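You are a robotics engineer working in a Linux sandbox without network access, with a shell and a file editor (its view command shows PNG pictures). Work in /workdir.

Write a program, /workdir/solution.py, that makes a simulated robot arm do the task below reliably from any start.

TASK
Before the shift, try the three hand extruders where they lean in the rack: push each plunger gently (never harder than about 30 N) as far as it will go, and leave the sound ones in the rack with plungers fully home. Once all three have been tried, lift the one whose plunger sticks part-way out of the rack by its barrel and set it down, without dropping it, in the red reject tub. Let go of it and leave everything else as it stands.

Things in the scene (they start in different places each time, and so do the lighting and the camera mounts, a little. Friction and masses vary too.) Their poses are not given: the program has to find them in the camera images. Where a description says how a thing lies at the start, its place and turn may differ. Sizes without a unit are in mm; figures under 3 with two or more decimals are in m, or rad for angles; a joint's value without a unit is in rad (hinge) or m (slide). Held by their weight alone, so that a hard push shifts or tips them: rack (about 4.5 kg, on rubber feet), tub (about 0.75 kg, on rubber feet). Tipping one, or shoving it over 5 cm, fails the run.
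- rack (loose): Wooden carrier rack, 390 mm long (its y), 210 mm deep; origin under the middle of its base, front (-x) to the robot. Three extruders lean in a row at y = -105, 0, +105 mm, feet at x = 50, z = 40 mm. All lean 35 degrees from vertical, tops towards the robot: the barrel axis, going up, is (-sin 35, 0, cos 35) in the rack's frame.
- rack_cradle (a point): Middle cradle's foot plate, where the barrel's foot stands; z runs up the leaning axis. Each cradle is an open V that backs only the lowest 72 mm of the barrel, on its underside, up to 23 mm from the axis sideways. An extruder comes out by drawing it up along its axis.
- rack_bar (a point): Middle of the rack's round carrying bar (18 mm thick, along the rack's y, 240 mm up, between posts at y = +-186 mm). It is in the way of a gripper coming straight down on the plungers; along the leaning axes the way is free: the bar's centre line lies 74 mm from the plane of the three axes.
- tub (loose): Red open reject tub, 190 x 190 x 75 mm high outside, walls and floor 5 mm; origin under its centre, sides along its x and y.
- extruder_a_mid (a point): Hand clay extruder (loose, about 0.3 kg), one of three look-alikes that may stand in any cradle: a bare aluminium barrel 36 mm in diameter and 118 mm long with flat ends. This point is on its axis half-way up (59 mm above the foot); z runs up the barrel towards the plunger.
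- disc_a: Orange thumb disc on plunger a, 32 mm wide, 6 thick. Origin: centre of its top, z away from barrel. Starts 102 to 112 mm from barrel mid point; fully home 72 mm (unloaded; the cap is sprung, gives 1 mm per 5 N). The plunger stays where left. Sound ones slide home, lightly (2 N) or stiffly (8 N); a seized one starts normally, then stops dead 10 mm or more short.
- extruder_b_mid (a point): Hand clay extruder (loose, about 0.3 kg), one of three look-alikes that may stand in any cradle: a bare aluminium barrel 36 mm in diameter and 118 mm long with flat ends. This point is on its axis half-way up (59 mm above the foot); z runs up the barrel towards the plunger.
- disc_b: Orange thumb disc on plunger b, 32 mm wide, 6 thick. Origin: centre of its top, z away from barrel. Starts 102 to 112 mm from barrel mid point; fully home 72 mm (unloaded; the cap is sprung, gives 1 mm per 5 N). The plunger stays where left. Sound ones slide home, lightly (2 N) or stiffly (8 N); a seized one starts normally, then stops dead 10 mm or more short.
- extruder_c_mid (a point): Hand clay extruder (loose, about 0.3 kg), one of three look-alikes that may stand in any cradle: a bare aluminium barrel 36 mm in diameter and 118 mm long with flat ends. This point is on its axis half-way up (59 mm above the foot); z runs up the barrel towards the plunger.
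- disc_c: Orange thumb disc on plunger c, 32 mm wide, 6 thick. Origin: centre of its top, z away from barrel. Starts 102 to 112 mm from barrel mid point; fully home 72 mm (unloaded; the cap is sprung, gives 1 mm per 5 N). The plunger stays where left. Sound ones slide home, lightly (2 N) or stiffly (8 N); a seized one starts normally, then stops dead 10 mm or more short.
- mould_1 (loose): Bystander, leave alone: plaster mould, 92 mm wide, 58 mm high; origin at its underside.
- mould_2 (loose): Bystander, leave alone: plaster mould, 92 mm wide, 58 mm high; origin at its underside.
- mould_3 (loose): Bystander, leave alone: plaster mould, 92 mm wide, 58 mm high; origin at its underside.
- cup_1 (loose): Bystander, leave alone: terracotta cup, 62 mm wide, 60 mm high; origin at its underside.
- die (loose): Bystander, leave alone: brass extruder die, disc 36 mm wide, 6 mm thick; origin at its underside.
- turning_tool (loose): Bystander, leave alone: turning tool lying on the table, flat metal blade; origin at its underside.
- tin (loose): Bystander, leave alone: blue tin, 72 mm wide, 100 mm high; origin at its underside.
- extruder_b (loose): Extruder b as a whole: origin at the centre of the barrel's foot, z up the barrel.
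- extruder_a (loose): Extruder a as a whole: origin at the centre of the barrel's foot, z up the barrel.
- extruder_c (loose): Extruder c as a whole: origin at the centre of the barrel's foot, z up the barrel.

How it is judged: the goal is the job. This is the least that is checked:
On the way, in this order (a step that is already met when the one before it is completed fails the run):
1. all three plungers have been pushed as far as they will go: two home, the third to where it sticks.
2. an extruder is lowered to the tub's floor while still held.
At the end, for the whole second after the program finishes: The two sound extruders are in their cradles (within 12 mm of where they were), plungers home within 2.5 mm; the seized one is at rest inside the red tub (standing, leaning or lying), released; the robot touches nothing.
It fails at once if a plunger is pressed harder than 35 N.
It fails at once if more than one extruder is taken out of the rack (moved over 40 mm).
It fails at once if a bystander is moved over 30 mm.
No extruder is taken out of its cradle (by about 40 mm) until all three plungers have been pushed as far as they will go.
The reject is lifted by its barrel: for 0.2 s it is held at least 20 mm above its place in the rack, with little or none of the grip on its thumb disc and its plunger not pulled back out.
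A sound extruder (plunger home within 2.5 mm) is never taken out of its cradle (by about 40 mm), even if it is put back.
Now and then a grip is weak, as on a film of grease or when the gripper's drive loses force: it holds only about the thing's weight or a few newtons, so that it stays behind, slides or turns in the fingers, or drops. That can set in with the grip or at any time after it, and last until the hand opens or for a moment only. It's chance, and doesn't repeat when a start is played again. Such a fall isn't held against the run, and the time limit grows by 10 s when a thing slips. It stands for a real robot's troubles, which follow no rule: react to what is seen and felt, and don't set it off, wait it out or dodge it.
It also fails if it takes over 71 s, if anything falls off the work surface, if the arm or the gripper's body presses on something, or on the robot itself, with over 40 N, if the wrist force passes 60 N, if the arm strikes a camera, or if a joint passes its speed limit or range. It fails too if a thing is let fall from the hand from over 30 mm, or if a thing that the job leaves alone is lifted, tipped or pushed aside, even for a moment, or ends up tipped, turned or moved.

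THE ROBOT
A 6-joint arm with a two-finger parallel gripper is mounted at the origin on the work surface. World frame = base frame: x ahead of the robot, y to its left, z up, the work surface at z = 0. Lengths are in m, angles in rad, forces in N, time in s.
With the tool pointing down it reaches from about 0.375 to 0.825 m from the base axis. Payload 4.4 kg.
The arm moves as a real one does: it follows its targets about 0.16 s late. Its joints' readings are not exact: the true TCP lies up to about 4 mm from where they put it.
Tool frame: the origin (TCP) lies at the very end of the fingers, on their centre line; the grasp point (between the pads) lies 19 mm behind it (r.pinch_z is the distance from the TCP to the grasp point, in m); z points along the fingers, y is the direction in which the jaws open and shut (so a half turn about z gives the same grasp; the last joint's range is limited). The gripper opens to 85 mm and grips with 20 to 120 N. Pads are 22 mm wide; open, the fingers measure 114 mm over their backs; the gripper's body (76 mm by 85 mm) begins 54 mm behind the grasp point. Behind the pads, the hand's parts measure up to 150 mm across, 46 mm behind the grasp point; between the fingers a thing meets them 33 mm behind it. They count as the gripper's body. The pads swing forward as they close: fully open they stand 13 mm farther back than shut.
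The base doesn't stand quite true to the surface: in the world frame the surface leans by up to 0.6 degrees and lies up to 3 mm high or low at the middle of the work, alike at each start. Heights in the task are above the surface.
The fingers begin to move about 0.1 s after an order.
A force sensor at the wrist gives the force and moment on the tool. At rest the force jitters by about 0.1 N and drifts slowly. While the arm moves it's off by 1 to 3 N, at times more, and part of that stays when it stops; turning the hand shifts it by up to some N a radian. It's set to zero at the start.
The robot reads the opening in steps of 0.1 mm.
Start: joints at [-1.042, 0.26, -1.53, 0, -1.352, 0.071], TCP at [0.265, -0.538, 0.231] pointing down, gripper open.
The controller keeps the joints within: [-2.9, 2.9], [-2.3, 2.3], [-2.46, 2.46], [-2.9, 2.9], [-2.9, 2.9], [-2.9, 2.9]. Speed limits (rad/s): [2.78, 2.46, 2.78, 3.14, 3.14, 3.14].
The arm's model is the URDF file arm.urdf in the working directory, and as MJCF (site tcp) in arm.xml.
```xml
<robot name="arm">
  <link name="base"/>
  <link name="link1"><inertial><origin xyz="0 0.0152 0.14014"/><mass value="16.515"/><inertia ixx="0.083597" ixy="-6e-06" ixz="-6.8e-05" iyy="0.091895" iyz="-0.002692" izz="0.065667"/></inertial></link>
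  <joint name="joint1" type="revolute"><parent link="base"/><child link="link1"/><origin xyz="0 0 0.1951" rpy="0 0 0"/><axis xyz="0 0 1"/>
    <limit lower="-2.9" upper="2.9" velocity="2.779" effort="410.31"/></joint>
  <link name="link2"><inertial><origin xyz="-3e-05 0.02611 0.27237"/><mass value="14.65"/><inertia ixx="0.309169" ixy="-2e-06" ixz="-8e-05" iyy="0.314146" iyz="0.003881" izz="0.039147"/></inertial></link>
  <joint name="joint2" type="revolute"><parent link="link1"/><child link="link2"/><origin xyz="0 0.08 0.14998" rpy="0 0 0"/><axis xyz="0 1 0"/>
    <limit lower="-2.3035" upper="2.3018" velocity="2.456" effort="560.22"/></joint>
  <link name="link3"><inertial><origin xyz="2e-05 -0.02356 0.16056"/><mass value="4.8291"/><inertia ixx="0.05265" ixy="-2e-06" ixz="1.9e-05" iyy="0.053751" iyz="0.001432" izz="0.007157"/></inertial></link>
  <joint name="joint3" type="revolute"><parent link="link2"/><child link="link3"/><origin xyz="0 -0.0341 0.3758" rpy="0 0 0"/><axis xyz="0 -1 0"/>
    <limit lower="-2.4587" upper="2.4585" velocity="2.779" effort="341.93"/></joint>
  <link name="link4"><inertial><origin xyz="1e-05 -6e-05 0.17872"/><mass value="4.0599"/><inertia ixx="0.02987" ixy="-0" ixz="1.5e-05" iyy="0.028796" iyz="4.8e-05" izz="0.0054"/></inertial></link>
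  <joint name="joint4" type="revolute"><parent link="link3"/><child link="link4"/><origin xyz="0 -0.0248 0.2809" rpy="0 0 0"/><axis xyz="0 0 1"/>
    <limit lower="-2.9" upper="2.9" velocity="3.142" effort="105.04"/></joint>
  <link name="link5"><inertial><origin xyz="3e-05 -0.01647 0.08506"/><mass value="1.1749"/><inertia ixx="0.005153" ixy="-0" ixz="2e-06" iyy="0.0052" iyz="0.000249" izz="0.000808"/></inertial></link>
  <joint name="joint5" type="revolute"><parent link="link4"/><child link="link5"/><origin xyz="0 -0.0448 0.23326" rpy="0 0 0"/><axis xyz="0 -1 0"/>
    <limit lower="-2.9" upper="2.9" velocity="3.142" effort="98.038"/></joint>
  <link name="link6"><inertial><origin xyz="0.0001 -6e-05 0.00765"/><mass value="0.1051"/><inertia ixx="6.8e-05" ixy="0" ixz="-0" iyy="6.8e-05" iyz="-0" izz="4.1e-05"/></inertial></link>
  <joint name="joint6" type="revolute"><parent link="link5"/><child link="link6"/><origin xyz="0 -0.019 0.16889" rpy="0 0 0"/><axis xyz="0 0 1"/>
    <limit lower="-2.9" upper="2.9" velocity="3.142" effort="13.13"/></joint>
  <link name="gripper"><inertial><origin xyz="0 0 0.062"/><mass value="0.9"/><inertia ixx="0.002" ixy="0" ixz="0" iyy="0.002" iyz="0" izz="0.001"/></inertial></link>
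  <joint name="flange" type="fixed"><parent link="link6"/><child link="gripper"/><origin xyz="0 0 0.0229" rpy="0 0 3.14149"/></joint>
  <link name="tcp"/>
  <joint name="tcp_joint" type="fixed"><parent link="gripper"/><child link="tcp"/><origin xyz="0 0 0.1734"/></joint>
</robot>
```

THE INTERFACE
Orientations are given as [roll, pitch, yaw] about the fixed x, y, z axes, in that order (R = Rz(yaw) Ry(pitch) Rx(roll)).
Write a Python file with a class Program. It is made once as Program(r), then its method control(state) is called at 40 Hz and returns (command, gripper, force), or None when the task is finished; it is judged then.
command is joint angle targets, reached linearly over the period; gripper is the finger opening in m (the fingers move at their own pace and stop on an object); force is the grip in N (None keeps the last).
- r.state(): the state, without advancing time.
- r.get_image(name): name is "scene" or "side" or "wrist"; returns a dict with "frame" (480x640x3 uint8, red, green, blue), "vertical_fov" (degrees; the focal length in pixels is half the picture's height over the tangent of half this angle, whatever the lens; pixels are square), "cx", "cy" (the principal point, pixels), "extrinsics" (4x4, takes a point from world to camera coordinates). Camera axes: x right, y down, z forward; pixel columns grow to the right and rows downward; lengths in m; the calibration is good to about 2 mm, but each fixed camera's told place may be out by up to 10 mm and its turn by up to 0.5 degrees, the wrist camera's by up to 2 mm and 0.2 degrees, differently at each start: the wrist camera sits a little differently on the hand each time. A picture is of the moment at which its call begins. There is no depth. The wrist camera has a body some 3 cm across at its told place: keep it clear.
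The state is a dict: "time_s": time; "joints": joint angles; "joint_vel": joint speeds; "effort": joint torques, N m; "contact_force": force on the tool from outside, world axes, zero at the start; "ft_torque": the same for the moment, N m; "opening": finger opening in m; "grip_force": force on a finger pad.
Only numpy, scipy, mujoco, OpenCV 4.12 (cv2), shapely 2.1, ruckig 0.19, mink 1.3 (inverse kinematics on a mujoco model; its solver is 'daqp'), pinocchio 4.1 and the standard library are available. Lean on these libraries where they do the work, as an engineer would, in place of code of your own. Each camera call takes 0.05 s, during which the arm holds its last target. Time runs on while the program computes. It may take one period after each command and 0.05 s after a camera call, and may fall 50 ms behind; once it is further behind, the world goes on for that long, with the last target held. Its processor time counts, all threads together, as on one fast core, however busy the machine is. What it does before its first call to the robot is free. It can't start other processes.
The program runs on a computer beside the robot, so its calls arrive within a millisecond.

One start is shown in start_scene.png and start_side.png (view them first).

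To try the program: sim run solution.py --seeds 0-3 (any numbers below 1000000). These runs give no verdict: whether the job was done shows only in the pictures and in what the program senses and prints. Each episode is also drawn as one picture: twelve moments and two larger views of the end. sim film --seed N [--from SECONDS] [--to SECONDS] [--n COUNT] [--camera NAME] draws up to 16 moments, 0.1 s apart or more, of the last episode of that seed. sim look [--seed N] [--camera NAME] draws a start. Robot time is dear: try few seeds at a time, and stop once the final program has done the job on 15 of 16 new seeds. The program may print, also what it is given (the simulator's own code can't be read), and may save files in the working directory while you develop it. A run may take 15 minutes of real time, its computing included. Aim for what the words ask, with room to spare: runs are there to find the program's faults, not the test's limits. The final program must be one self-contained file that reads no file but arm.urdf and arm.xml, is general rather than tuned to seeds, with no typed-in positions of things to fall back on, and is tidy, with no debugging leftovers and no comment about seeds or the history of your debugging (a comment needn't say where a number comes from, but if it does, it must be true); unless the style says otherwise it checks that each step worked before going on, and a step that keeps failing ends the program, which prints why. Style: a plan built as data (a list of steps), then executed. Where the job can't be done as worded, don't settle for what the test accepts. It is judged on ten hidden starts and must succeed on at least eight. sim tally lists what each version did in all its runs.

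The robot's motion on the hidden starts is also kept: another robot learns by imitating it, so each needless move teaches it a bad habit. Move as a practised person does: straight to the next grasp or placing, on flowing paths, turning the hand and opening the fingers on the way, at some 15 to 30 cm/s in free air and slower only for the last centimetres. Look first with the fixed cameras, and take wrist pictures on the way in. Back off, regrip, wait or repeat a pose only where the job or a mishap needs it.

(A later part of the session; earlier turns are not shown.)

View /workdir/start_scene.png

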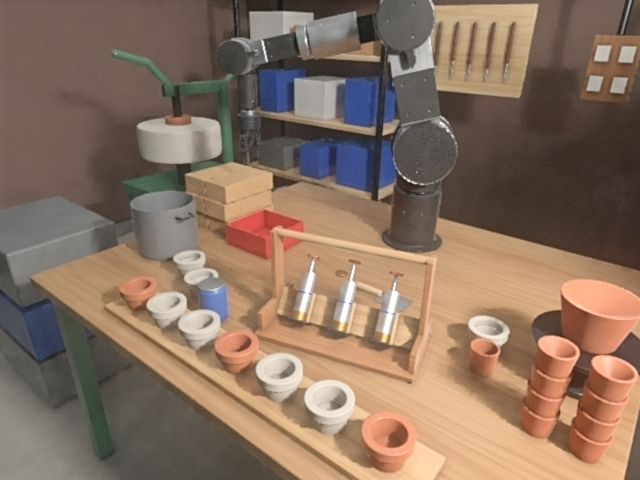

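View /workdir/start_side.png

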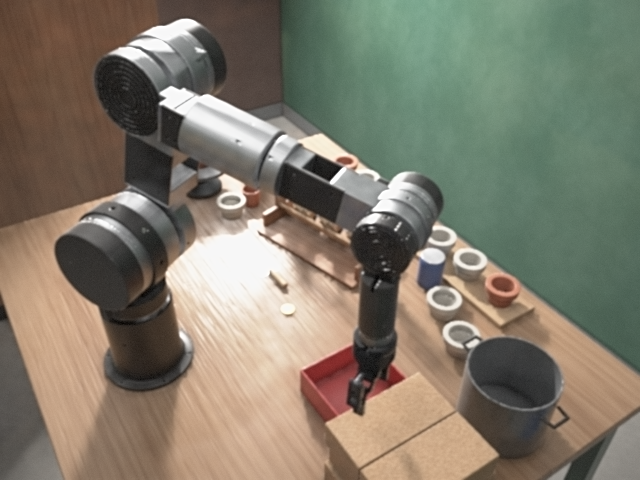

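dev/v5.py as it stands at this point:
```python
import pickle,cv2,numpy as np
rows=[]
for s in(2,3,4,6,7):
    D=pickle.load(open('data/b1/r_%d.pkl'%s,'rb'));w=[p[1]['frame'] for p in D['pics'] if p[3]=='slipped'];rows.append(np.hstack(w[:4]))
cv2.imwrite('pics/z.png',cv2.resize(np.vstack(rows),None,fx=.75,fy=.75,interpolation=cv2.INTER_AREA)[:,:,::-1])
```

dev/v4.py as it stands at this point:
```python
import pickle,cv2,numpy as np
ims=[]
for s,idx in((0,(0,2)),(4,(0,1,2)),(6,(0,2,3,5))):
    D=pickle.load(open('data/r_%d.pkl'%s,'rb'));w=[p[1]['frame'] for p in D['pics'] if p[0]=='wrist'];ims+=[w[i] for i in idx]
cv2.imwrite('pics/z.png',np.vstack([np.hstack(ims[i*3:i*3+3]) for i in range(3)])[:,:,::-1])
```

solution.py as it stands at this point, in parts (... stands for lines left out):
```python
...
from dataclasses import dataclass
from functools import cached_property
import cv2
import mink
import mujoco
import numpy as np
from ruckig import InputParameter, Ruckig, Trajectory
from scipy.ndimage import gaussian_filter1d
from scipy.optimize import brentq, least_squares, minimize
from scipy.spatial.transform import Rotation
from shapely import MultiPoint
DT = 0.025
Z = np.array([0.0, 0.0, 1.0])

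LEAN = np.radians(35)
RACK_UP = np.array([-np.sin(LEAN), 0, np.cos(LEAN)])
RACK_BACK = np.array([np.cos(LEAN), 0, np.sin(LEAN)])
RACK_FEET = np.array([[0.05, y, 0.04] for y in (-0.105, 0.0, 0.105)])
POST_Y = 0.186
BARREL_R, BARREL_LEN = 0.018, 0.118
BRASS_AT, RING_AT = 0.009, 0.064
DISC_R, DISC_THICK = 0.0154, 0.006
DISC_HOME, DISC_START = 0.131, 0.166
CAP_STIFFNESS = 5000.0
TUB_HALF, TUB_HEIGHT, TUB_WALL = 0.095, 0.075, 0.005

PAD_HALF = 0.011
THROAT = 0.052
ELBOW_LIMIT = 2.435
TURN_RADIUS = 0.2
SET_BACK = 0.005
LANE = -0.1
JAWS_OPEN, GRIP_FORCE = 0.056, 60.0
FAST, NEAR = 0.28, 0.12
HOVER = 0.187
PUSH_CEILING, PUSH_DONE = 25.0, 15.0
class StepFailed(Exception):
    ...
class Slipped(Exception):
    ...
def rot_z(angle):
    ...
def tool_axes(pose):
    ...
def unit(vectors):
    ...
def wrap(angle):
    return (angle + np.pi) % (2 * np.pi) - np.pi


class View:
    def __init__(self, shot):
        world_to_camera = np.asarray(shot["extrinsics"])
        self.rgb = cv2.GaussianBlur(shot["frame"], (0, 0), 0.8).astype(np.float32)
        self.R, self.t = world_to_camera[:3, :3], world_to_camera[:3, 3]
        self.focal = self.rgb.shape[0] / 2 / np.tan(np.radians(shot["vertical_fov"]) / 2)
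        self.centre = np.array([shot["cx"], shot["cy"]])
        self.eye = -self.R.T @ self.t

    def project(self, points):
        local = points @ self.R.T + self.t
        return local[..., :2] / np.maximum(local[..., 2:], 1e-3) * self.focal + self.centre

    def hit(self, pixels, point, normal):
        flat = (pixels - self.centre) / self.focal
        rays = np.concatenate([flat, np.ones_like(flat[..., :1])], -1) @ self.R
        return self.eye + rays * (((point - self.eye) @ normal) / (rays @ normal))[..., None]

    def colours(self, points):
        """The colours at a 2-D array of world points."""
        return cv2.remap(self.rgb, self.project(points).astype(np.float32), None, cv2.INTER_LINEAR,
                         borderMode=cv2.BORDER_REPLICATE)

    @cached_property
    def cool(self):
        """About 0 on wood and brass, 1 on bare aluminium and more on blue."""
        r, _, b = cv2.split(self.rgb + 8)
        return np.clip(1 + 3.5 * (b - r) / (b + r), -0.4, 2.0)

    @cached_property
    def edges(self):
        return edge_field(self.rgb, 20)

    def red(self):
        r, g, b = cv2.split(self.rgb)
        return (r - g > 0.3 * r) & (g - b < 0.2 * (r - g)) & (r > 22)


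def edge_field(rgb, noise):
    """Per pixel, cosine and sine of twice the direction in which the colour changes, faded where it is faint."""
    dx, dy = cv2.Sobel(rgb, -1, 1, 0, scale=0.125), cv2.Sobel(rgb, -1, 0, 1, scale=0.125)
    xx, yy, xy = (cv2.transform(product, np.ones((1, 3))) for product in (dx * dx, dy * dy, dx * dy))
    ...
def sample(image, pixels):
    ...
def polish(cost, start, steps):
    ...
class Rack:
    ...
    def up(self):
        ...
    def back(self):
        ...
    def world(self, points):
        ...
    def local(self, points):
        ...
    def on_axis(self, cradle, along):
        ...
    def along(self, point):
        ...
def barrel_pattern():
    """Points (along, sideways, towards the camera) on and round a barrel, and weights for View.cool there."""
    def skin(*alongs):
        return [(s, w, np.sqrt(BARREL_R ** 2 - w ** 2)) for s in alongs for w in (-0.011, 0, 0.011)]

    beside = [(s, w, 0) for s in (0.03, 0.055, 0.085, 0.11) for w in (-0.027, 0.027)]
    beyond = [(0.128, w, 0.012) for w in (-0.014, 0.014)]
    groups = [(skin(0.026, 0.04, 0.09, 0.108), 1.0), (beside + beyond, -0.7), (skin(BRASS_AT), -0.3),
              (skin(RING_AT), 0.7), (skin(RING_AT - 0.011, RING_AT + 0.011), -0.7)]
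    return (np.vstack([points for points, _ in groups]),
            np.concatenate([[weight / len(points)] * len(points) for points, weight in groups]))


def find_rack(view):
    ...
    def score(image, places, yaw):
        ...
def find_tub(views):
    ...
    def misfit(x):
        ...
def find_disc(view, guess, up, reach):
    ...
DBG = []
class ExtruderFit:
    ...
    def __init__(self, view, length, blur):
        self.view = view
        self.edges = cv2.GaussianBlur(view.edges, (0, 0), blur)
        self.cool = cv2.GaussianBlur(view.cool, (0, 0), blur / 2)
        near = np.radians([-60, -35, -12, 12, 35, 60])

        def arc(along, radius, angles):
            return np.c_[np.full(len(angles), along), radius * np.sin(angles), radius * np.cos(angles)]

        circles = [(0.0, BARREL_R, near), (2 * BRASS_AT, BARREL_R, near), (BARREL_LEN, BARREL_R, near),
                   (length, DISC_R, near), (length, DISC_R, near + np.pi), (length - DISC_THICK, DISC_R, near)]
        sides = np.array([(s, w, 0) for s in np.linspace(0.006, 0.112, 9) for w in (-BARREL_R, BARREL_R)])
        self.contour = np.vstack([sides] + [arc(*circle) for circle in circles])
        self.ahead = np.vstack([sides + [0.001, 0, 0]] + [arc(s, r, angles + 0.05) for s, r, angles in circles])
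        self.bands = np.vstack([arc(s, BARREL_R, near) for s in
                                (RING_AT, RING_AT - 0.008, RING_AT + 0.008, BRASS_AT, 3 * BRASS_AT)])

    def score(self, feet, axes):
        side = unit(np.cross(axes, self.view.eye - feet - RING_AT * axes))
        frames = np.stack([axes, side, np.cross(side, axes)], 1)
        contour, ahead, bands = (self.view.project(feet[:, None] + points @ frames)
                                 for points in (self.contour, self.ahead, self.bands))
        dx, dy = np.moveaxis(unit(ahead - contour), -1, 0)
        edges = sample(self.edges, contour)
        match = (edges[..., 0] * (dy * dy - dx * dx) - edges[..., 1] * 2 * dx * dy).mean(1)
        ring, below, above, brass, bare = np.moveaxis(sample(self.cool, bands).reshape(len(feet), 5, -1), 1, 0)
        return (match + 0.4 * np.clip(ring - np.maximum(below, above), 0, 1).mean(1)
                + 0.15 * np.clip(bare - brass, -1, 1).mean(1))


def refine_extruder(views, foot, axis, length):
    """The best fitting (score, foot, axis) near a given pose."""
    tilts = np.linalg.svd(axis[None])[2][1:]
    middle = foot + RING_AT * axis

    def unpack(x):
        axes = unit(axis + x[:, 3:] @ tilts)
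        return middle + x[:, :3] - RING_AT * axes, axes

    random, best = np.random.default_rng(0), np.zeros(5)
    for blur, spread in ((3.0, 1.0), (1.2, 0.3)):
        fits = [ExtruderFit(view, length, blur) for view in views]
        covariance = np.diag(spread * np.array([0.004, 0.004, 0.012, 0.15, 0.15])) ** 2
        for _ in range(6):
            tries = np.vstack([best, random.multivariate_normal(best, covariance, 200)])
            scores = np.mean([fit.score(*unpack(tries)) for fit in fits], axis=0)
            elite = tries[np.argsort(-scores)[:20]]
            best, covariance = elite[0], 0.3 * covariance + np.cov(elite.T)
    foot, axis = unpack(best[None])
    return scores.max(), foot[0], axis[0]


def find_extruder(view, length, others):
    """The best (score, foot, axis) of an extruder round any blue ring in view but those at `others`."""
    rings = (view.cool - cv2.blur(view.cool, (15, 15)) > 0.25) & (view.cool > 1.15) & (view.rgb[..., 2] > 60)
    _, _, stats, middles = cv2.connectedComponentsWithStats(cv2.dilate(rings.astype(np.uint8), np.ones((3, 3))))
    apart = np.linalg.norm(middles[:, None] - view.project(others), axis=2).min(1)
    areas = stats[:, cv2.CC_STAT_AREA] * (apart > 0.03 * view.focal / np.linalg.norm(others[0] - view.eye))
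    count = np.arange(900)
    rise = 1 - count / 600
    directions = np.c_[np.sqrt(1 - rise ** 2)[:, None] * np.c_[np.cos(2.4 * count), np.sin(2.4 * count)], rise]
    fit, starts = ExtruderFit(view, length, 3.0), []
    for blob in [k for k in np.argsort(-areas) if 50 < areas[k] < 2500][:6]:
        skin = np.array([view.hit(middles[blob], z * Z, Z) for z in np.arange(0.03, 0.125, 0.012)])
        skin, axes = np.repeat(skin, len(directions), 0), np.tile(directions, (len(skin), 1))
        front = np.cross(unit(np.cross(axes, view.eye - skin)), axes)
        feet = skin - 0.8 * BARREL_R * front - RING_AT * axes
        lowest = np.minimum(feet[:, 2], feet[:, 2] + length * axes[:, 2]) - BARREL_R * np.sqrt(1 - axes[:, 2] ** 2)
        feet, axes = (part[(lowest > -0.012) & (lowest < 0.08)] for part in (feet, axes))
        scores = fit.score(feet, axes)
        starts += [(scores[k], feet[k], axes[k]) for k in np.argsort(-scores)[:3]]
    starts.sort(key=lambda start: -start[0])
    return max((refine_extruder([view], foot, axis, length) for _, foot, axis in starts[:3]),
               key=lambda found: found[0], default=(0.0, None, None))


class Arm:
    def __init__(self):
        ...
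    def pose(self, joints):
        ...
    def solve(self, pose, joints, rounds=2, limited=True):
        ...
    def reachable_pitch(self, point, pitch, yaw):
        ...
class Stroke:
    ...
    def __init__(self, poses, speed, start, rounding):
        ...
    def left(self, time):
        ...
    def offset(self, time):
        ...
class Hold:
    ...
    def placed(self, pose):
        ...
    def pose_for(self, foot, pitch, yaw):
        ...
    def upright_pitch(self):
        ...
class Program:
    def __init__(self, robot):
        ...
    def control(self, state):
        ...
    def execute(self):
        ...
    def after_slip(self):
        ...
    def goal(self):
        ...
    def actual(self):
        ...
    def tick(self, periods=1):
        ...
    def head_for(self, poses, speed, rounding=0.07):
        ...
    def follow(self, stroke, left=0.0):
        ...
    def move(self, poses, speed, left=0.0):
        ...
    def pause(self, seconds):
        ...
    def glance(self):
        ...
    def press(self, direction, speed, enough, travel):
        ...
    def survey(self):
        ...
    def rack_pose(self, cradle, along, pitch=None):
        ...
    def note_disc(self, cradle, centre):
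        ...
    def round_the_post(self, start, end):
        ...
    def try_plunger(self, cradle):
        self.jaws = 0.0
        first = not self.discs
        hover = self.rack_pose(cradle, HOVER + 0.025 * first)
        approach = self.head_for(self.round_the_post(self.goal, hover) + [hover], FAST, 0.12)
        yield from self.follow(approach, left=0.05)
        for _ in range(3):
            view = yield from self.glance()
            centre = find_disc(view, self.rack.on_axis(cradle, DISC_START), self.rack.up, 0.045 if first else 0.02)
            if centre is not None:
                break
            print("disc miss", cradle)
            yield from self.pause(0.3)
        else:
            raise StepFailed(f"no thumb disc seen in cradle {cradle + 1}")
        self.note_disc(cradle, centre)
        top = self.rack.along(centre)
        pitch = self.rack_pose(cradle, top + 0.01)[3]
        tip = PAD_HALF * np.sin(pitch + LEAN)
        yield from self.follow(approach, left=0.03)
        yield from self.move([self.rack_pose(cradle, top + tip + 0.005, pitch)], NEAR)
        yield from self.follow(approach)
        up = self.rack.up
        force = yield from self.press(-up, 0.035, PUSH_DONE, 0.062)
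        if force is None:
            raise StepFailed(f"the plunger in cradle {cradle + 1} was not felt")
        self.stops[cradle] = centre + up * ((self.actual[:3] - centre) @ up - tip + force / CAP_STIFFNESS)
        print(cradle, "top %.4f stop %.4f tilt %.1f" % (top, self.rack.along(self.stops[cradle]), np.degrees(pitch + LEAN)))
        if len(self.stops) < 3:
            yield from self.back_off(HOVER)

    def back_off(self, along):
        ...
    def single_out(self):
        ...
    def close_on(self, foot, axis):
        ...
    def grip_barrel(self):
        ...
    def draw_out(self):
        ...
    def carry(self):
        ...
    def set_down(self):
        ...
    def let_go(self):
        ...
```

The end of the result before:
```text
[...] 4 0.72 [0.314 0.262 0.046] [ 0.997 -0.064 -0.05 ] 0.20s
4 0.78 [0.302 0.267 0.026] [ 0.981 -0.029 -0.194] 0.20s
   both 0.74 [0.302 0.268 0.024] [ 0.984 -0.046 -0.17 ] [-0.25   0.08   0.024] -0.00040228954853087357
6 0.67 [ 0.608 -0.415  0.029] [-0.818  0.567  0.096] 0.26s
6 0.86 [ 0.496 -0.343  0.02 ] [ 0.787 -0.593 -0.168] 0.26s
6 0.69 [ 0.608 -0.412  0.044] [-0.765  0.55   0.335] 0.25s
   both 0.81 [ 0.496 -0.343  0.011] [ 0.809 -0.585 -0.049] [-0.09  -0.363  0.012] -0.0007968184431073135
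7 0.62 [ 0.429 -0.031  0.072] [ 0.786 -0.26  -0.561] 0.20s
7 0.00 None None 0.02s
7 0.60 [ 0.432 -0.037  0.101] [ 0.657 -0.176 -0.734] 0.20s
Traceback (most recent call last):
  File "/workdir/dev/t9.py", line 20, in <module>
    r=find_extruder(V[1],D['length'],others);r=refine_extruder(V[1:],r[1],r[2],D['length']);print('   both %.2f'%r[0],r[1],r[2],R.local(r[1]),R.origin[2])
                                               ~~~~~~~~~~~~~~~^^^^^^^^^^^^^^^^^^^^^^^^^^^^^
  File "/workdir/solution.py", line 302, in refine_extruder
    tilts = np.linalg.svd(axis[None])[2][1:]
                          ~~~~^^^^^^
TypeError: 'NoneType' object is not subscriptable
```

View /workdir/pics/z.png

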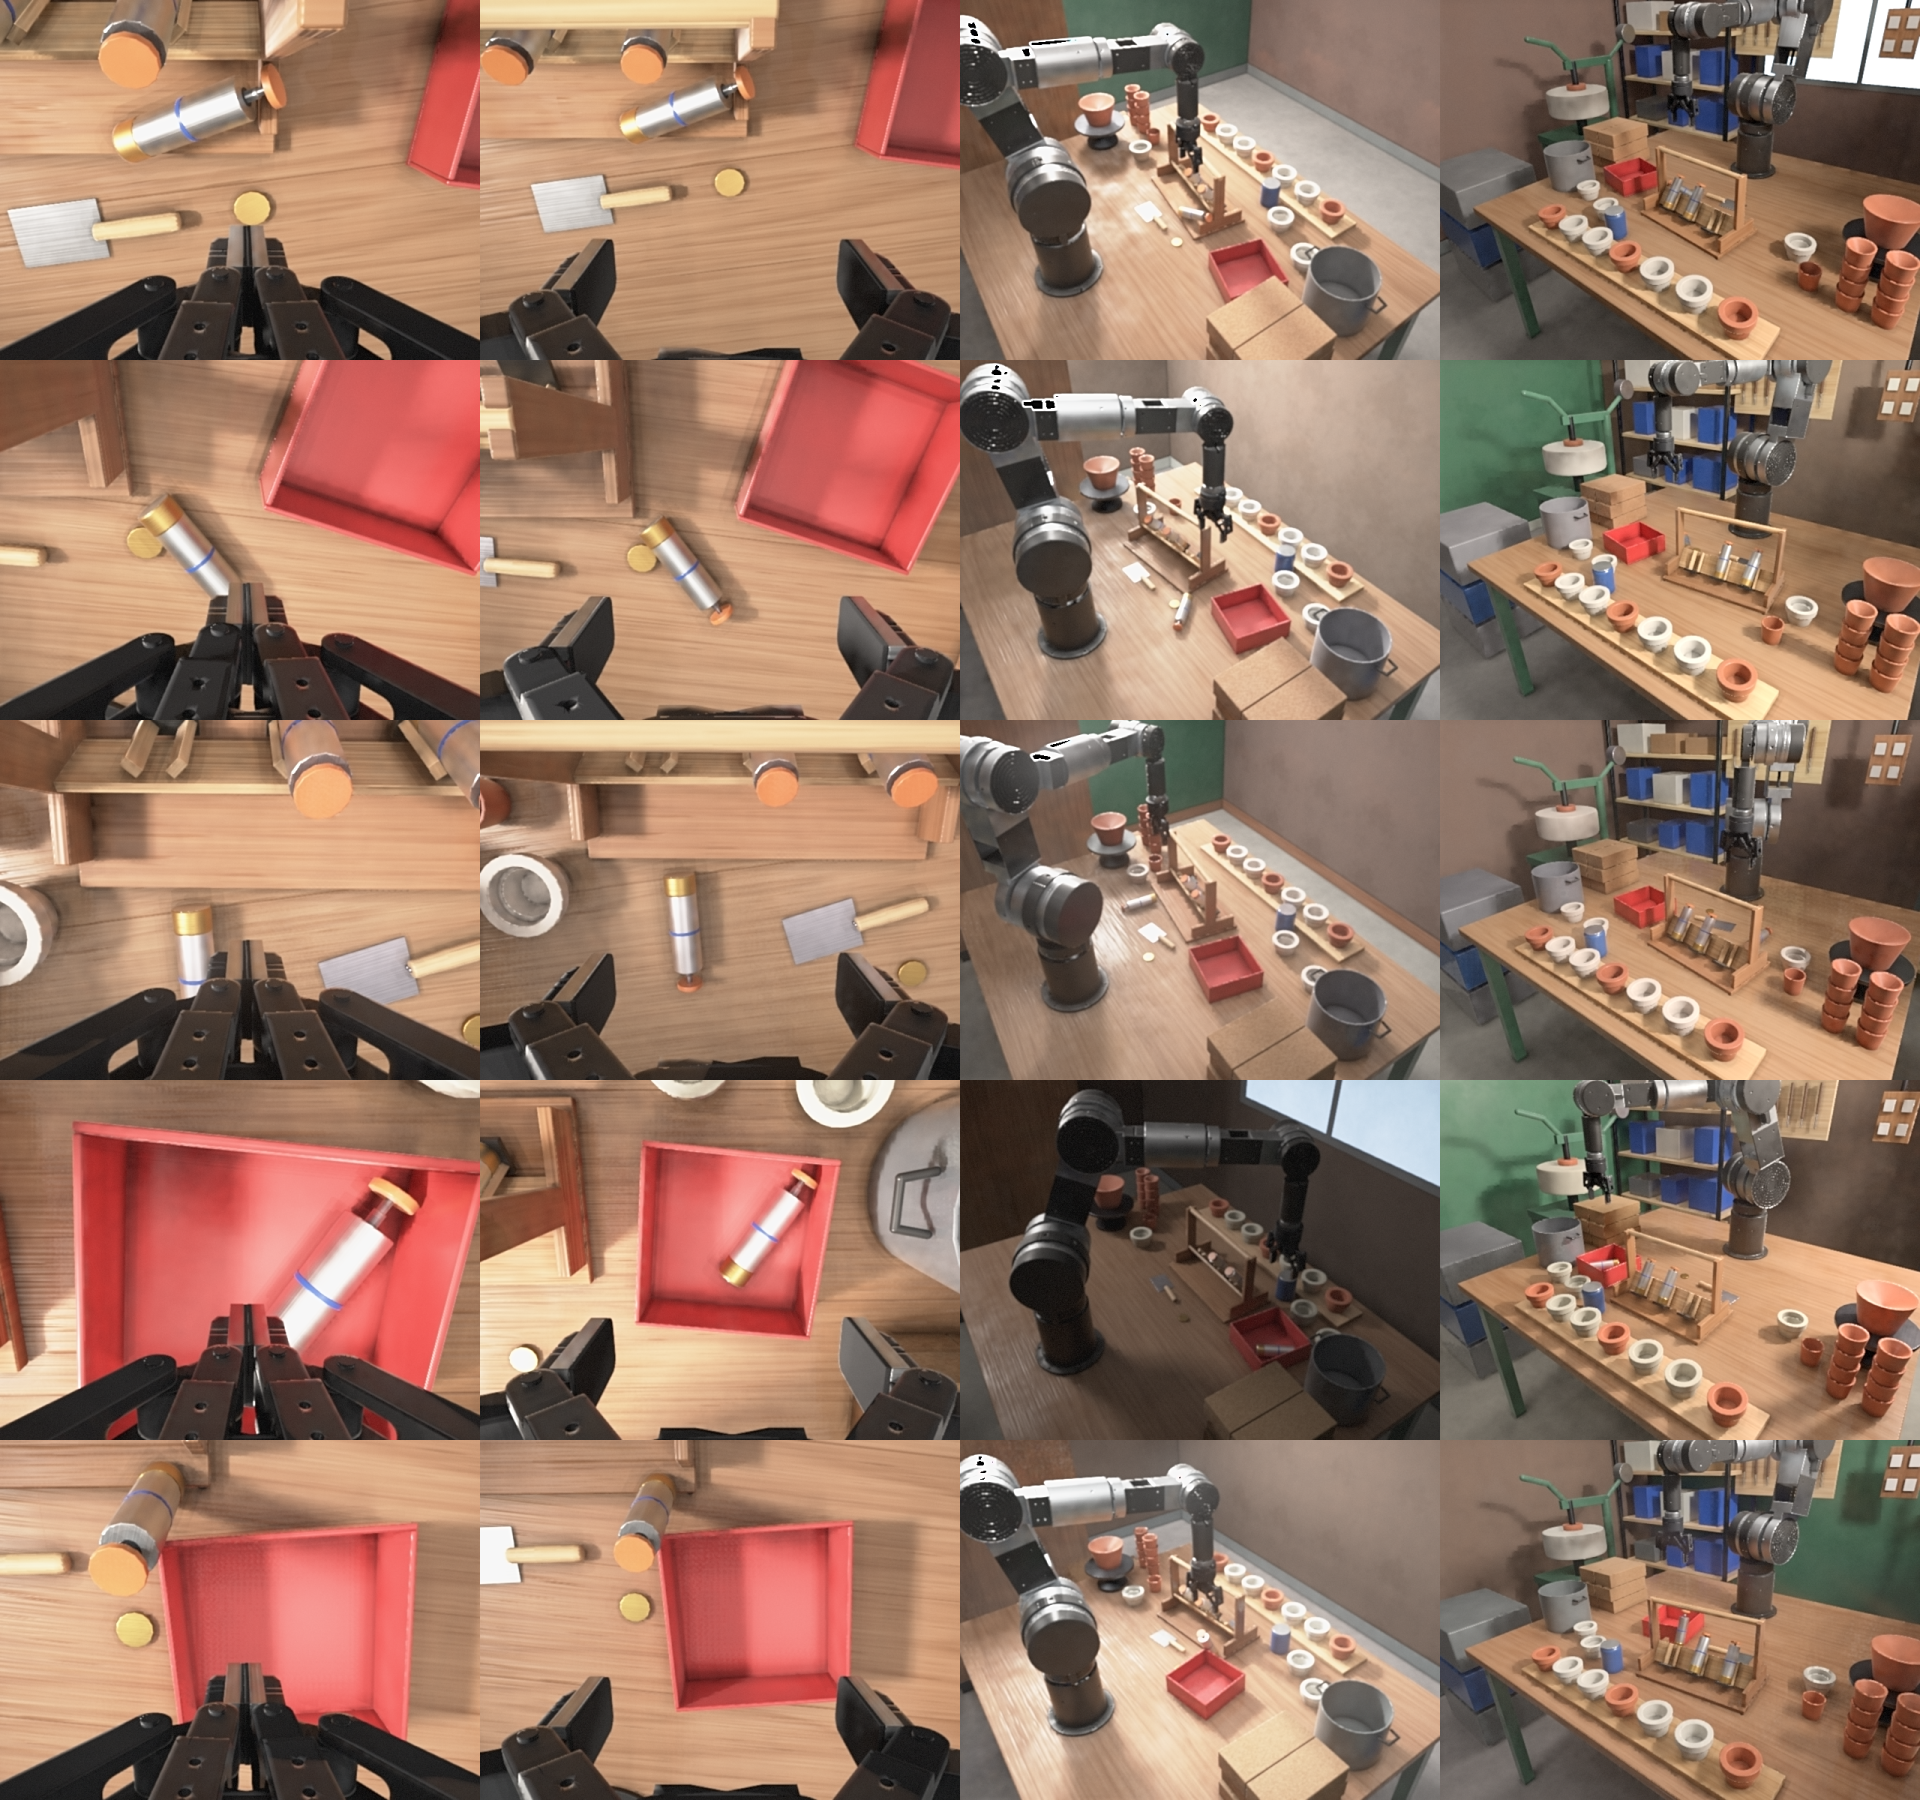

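```bash
cd /workdir; cat > dev/t10.py <<'E'
import sys,pickle,time,glob; sys.path.insert(0,'.')
from solution import *
out=[]
for s,foot,ax,z in((6,[.496,-.343],[.809,-.585],.022),(3,[.382,-.093],[-.766,-.637],.017),(4,[.302,.268],[.984,-.046],.017)):
    D=pickle.load(open('data/b1/r_%d.pkl'%s,'rb'));W=[p[1] for p in D['pics'] if p[3]=='slipped' and p[0]=='wrist']
    v=View(W[2]);a=unit(np.r_[ax,0]);sd=np.cross(Z,a)
    S,Wd=np.meshgrid(np.arange(-.04,.17,.0002),np.arange(-.025,.025,.0002))
    P=np.r_[foot,z]+S[...,None]*a+Wd[...,None]*sd+np.sqrt(np.maximum(.018**2-Wd**2,0))[...,None]*Z
    v.rgb=W[2]['frame'];im=v.colours(P).copy()
    for k in range(-40,170,10): cv2.line(im,((k+40)*5,0),((k+40)*5,25),(0,0,0));cv2.putText(im,str(k),((k+40)*5,40),0,.4,(0,0,0))
    out.append(im);print(D['length'])
v=View([p[1] for p in pickle.load(open('data/b1/r_7.pkl','rb'))['pics'] if p[3]=='slipped'][1])
c=v.cool[20:220,130:340];out.append(cv2.resize(np.hstack([np.uint8(v.rgb[20:220,130:340]),cv2.applyColorMap(np.uint8((c+.4)/2.4*255),cv2.COLORMAP_JET)[...,::-1]]),(1050,500)))
cv2.imwrite('pics/z.png',np.vstack([o[:,:1050] for o in out])[...,::-1])
E
python dev/t10.py
```

View /workdir/pics/z.png

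```text
0.14338581423812585
0.14228551880979756
0.14261496676743193
```

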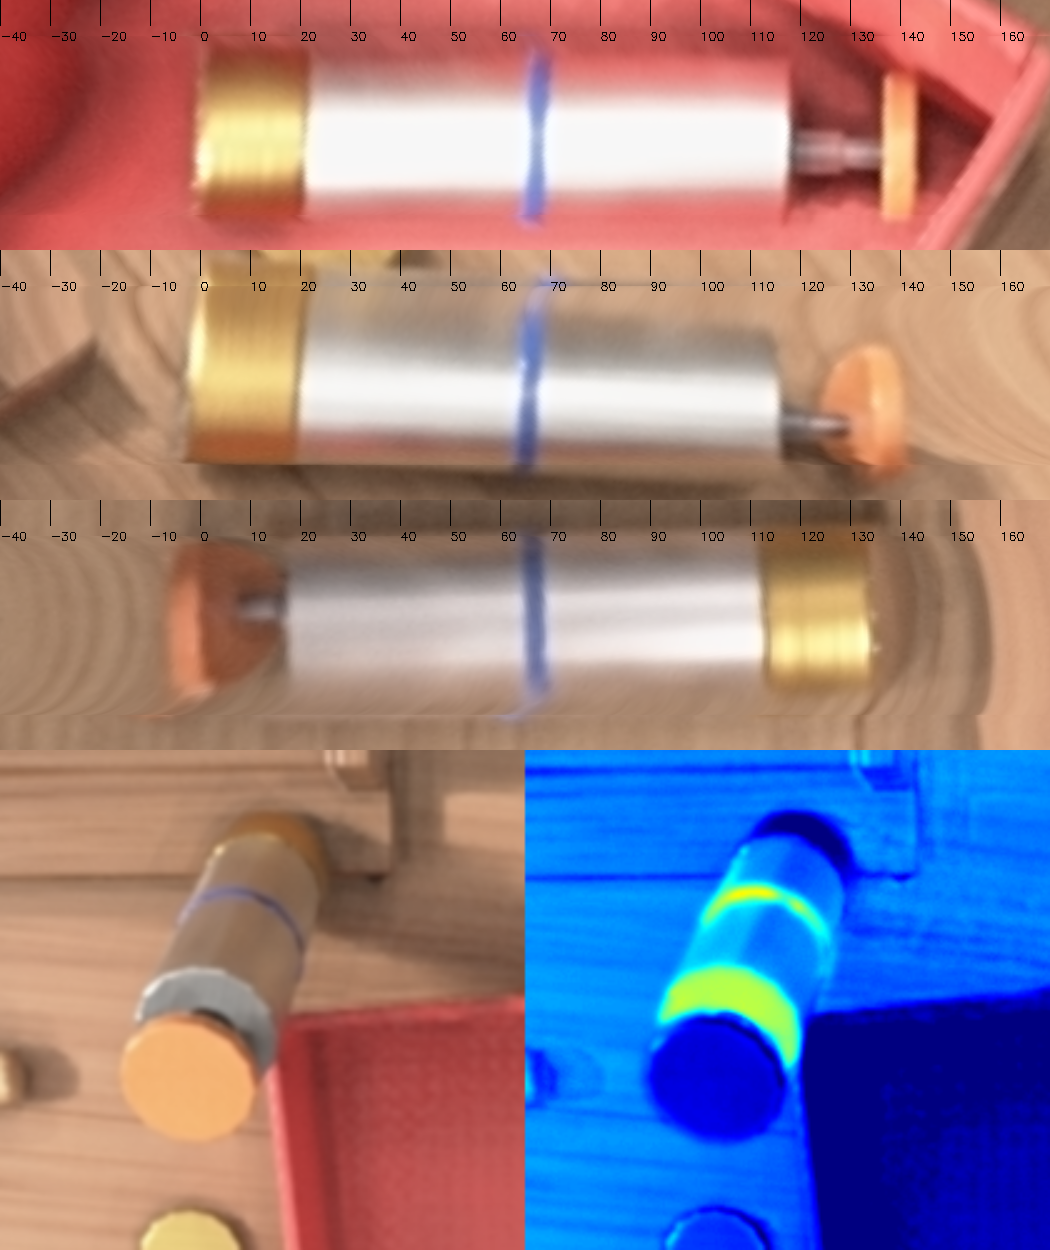

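```bash
cd /workdir; python - <<'E'
s=open('solution.py').read()
s=s.replace("BRASS_AT, RING_AT = 0.009, 0.064","BRASS_AT, RING_AT = 0.0105, 0.067").replace("skin(0.026, 0.04, 0.09, 0.108)","skin(0.029, 0.043, 0.092, 0.108)")
s=s.replace('''    @cached_property
    def edges(self):''','''    @cached_property
    def yellow(self):
        """Higher on brass than on wood, orange or red."""
        r, g, b = cv2.split(self.rgb + 8)
        return 8 * (2 * g - r - b) / (r + g + b)

    @cached_property
    def edges(self):''')
s=s.replace('''        self.cool = cv2.GaussianBlur(view.cool, (0, 0), blur / 2)
''','''        self.hues = cv2.GaussianBlur(cv2.merge([view.cool, view.yellow]), (0, 0), blur / 2)
''')
s=s.replace('''                                (RING_AT, RING_AT - 0.008, RING_AT + 0.008, BRASS_AT, 3 * BRASS_AT)])''','''                                (RING_AT, RING_AT - 0.008, RING_AT + 0.008, BRASS_AT, 3 * BRASS_AT)]
                               + [arc(length - DISC_THICK / 2, 0.8 * DISC_R, near)])''')
a=s.index("        ring, below, above, brass");b=s.index("def refine_extruder")
s=s[:a]+'''        cool, yellow = sample(self.hues, bands).reshape(len(feet), 6, -1, 2).transpose(3, 1, 0, 2)
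        ring, below, above, brass, bare, disc = range(6)
        return match + (0.4 * np.clip(cool[ring] - np.maximum(cool[below], cool[above]), 0, 1)
                        + 0.1 * np.clip(cool[bare] - np.maximum(cool[brass], cool[disc]), -1, 1)
                        + 0.1 * np.clip(yellow[brass] - yellow[disc], -1, 1)).mean(1)


'''+s[b:]
s=s.replace('''    rings = (view.cool - cv2.blur(view.cool, (15, 15)) > 0.25) & (view.cool > 1.15) & (view.rgb[..., 2] > 60)
''','''    _, green, blue = cv2.split(view.rgb)
    rings = (cv2.morphologyEx(view.cool, cv2.MORPH_TOPHAT, np.ones((13, 13))) > 0.35) & (blue > np.maximum(green + 2, 55))
''')
s=s.replace('''        starts += [(scores[k], feet[k], axes[k]) for k in np.argsort(-scores)[:3]]
''','''        for _ in range(3):
            k = scores.argmax()
            starts.append((scores[k], feet[k], axes[k]))
            scores[axes @ axes[k] > 0.9] = -1
''').replace("starts[:3]","starts[:4]")
open('solution.py','w').write(s)
E
python dev/t9.py
```

View /workdir/pics/z.png

```text
2 1.02 [0.435 0.003 0.025] [ 0.233 -0.912  0.336] 0.32s
2 0.93 [0.435 0.004 0.023] [ 0.235 -0.918  0.319] 0.29s
2 0.92 [0.436 0.005 0.022] [ 0.22  -0.919  0.327] 0.30s
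   both 0.89 [0.436 0.003 0.026] [ 0.226 -0.91   0.349] [-0.088 -0.066  0.027] -0.001120142661014462
3 0.74 [ 0.375 -0.089  0.006] [-0.689 -0.714  0.127] 0.21s
3 0.91 [ 0.378 -0.089  0.009] [-0.723 -0.691  0.023] 0.18s
3 0.91 [ 0.379 -0.089  0.013] [-0.733 -0.68   0.015] 0.18s
   both 0.90 [ 0.38  -0.089  0.016] [-0.732 -0.682 -0.001] [-0.111 -0.214  0.016] -0.00043589039091734404
4 0.51 [0.362 0.278 0.005] [ 0.417 -0.166  0.894] 0.18s
4 0.90 [ 0.427  0.263 -0.01 ] [-0.992  0.058  0.111] 0.18s
4 0.93 [0.432 0.263 0.007] [-0.998  0.051  0.027] 0.17s
   both 0.89 [0.437 0.26  0.02 ] [-0.997  0.064 -0.032] [-0.115  0.09   0.02 ] -0.00040228954853087357
6 0.76 [ 0.488 -0.35  -0.015] [ 0.831 -0.544  0.117] 0.18s
6 0.87 [ 0.497 -0.343  0.015] [ 0.822 -0.567  0.051] 0.16s
6 0.96 [ 0.496 -0.342  0.019] [ 0.815 -0.579 -0.015] 0.17s
   both 0.90 [ 0.496 -0.342  0.02 ] [ 0.816 -0.578 -0.01 ] [-0.09  -0.363  0.02 ] -0.0007968184431073135
7 0.78 [ 0.501 -0.047 -0.002] [-0.411 -0.033  0.911] 0.16s
7 0.77 [ 0.5   -0.049  0.011] [-0.401 -0.043  0.915] 0.15s
7 0.74 [ 0.501 -0.045 -0.005] [-0.435 -0.02   0.9  ] 0.17s
   both 0.76 [ 0.499 -0.05   0.014] [-0.394 -0.042  0.918] [-0.098 -0.153  0.013] 0.0006819552636561535
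```

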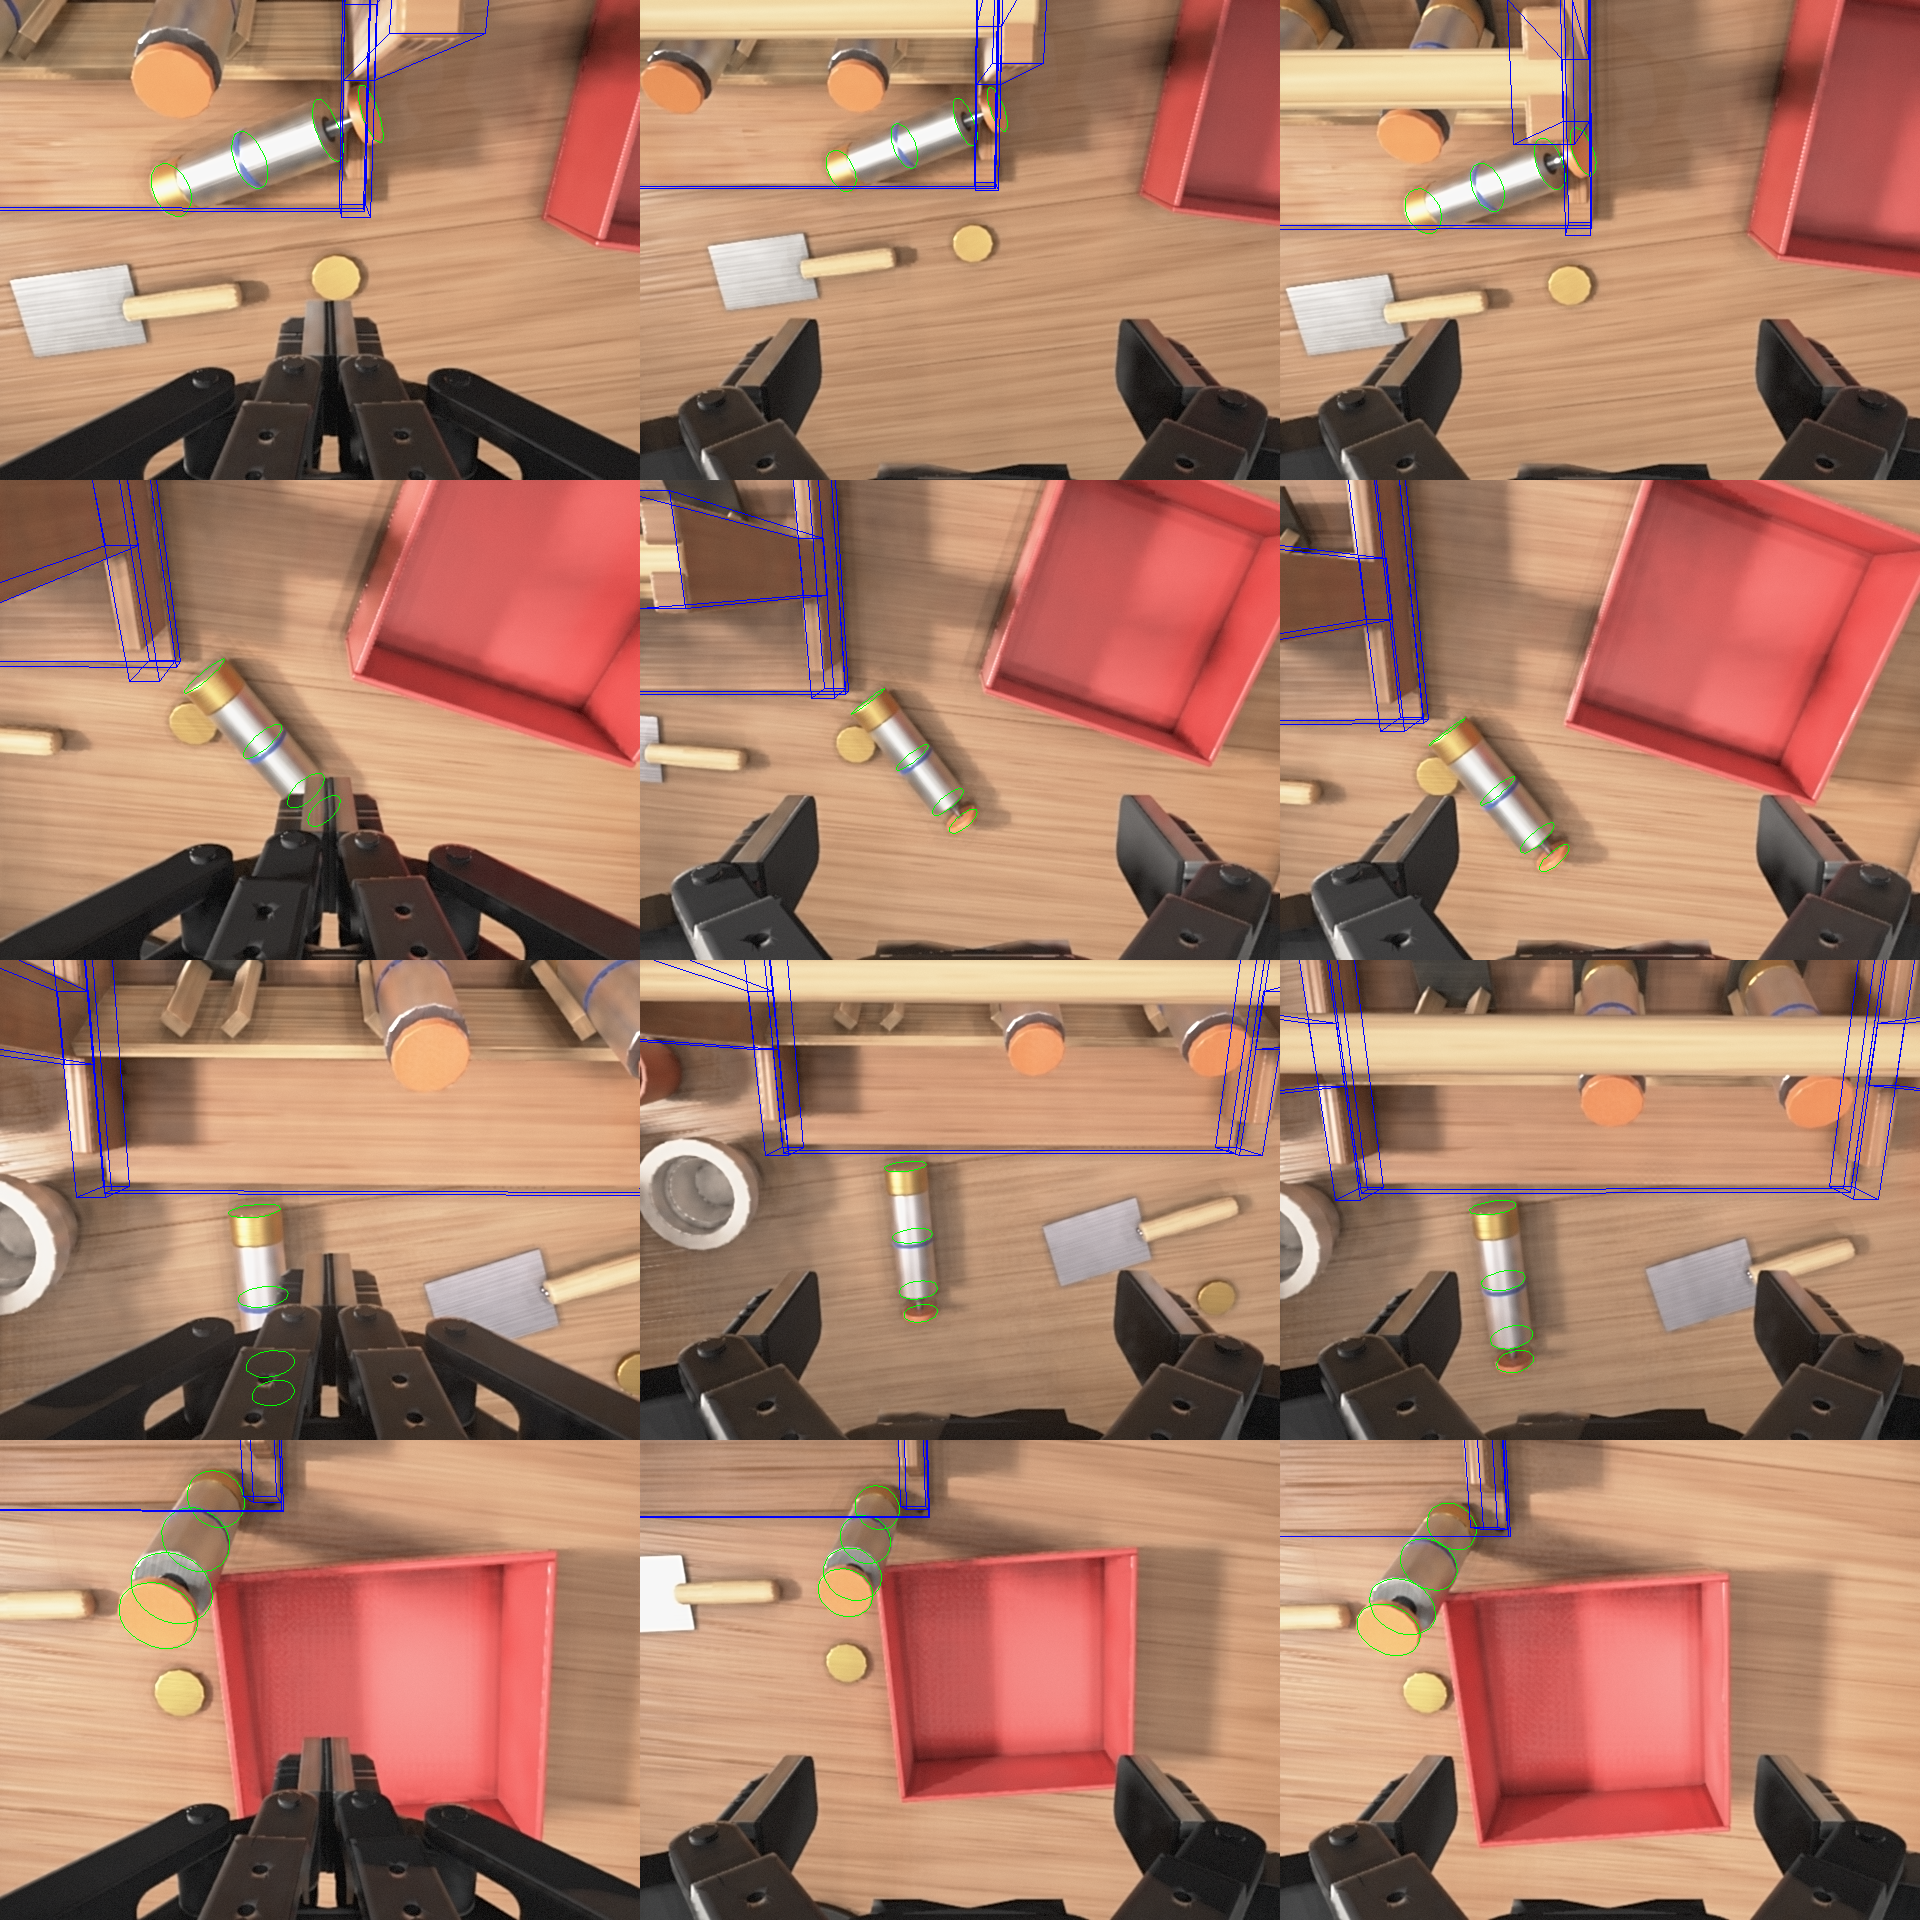

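```bash
cd /workdir; cat > dev/t11.py <<'E'
import sys,pickle,time,glob; sys.path.insert(0,'.')
from solution import *
np.set_printoptions(precision=3,suppress=True,linewidth=200)
arm=Arm()
for s in(13,14,21,6):
    D=pickle.load(open('data/b1/r_%d.pkl'%s,'rb'));R=Rack(*D['rack']);L=D['log']
    g=[l for l in L if l[2]=='grip_barrel'][-1][3];A=tool_axes(g)
    h=Hold((D['stops'][D['reject']]-D['length']*R.up-g[:3])@A*[1,0,1],R.up@A)
    p=[p for p in D['pics'] if p[3]=='carry'][0];t0=time.time();v=View(p[1]);fit=ExtruderFit(v,D['length'],2.0);t1=time.time()
    cam=np.array([[-0.0002,-0.9649,-0.2626,0.0664],[1,-0.0004,0.0009,-0.0024],[-0.0009,-0.2626,0.9649,-0.1422],[0,0,0,1]])
    T=np.linalg.inv(p[1]['extrinsics'])@np.linalg.inv(cam);A=T[:3,:3];P=T[:3,3]
    print('pose diff',(arm.pose(p[2]['joints'])[:3]-P)*1000)
    G=np.mgrid[-.006:.06:.0015,-.7:.71:.035,-.003:.0031:.0015].reshape(3,-1).T
    turn=Rotation.from_rotvec(G[:,1:2]*[0,1,0]);piv=np.array([0,0,-.01])
    ax=turn.apply(h.axis);ft=turn.apply(h.foot-piv)+piv-G[:,:1]*ax+G[:,2:]*[1,0,0]
    sc=fit.score(P+ft@A.T,ax@A.T);t2=time.time()
    print(s,h,'%.3f %.3f'%(t1-t0,t2-t1))
    for k in np.argsort(-sc)[:3]:print('   ',G[k]*[1000,57.3,1000],sc[k])
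    print('   by slide',[round(sc[abs(G[:,0]-x)<1e-5].max(),2) for x in np.arange(-.006,.059,.003)])
    p=[p for p in D['pics'] if p[3]=='let_go']
    if p:
        r=find_extruder(View(p[0][1]),D['length'],np.array([R.on_axis(0,RING_AT)]));print('  final',r,D['tub'])
E
python dev/t11.py
```

```text
pose diff [ 0.024 -0.008  0.015]
13 Hold(foot=array([ 0.024, -0.   ,  0.093]), axis=array([-0.198,  0.   , -0.98 ])) 0.018 0.080
    [0.    2.006 3.   ] 0.7086490980332807
    [1.5   2.006 1.5  ] 0.6932882945127283
    [-1.5    2.006  3.   ] 0.6562933060600676
   by slide [np.float64(0.46), np.float64(0.52), np.float64(0.71), np.float64(0.63), np.float64(0.59), np.float64(0.59), np.float64(0.51), np.float64(0.35), np.float64(0.23), np.float64(0.22), np.float64(0.15), np.float64(0.15), np.float64(0.16), np.float64(0.16), np.float64(0.16), np.float64(0.16), np.float64(0.18), np.float64(0.19), np.float64(0.19), np.float64(0.2), np.float64(0.21), np.float64(0.21)]
  final (np.float64(0.4736783424451977), array([ 0.547, -0.358,  0.059]), array([-0.79 , -0.04 ,  0.612])) [ 0.466 -0.358  0.   ]
pose diff [ 0.023 -0.004  0.026]
14 Hold(foot=array([-0.   , -0.   ,  0.096]), axis=array([ 0.,  0., -1.])) 0.014 0.065
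    [-3.  0.  3.] 0.5790384774176405
    [1.5 0.  1.5] 0.5399363147760174
    [-1.5  0.   3. ] 0.537290477366499
   by slide [np.float64(0.36), np.float64(0.58), np.float64(0.53), np.float64(0.47), np.float64(0.39), np.float64(0.47), np.float64(0.46), np.float64(0.38), np.float64(0.29), np.float64(0.21), np.float64(0.2), np.float64(0.2), np.float64(0.21), np.float64(0.18), np.float64(0.19), np.float64(0.18), np.float64(0.17), np.float64(0.16), np.float64(0.19), np.float64(0.21), np.float64(0.21), np.float64(0.21)]
  final (np.float64(0.5620666416074682), array([ 0.366, -0.238,  0.026]), array([ 0.991,  0.001, -0.137])) [ 0.422 -0.245  0.   ]
pose diff [ 0.025 -0.005  0.019]
21 Hold(foot=array([ 0.032, -0.   ,  0.091]), axis=array([-0.28,  0.  , -0.96])) 0.011 0.070
    [4.5   2.006 3.   ] 0.6337645506440509
    [3.    2.006 3.   ] 0.6164722881582876
    [10.5    4.011 -1.5  ] 0.6156995595556538
   by slide [np.float64(0.36), np.float64(0.44), np.float64(0.47), np.float64(0.62), np.float64(0.6), np.float64(0.61), np.float64(0.58), np.float64(0.54), np.float64(0.43), np.float64(0.35), np.float64(0.32), np.float64(0.33), np.float64(0.3), np.float64(0.29), np.float64(0.32), np.float64(0.28), np.float64(0.27), np.float64(0.26), np.float64(0.25), np.float64(0.21), np.float64(0.2), np.float64(0.21)]
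  final (np.float64(0.7506143584734066), array([ 0.372, -0.31 ,  0.117]), array([ 0.376, -0.015, -0.927])) [ 0.387 -0.307  0.   ]
pose diff [ 0.02  -0.005  0.028]
6 Hold(foot=array([ 0.   , -0.   ,  0.096]), axis=array([ 0.,  0., -1.])) 0.012 0.073
    [-1.5  0.   1.5] 0.661082269000381
    [ 4.5    2.006 -1.5  ] 0.63694436647181
    [-3.   0.   1.5] 0.6244893477740463
   by slide [np.float64(0.59), np.float64(0.62), np.float64(0.6), np.float64(0.61), np.float64(0.57), np.float64(0.6), np.float64(0.45), np.float64(0.4), np.float64(0.29), np.float64(0.23), np.float64(0.23), np.float64(0.23), np.float64(0.21), np.float64(0.19), np.float64(0.23), np.float64(0.29), np.float64(0.31), np.float64(0.32), np.float64(0.31), np.float64(0.32), np.float64(0.32), np.float64(0.32)]
```

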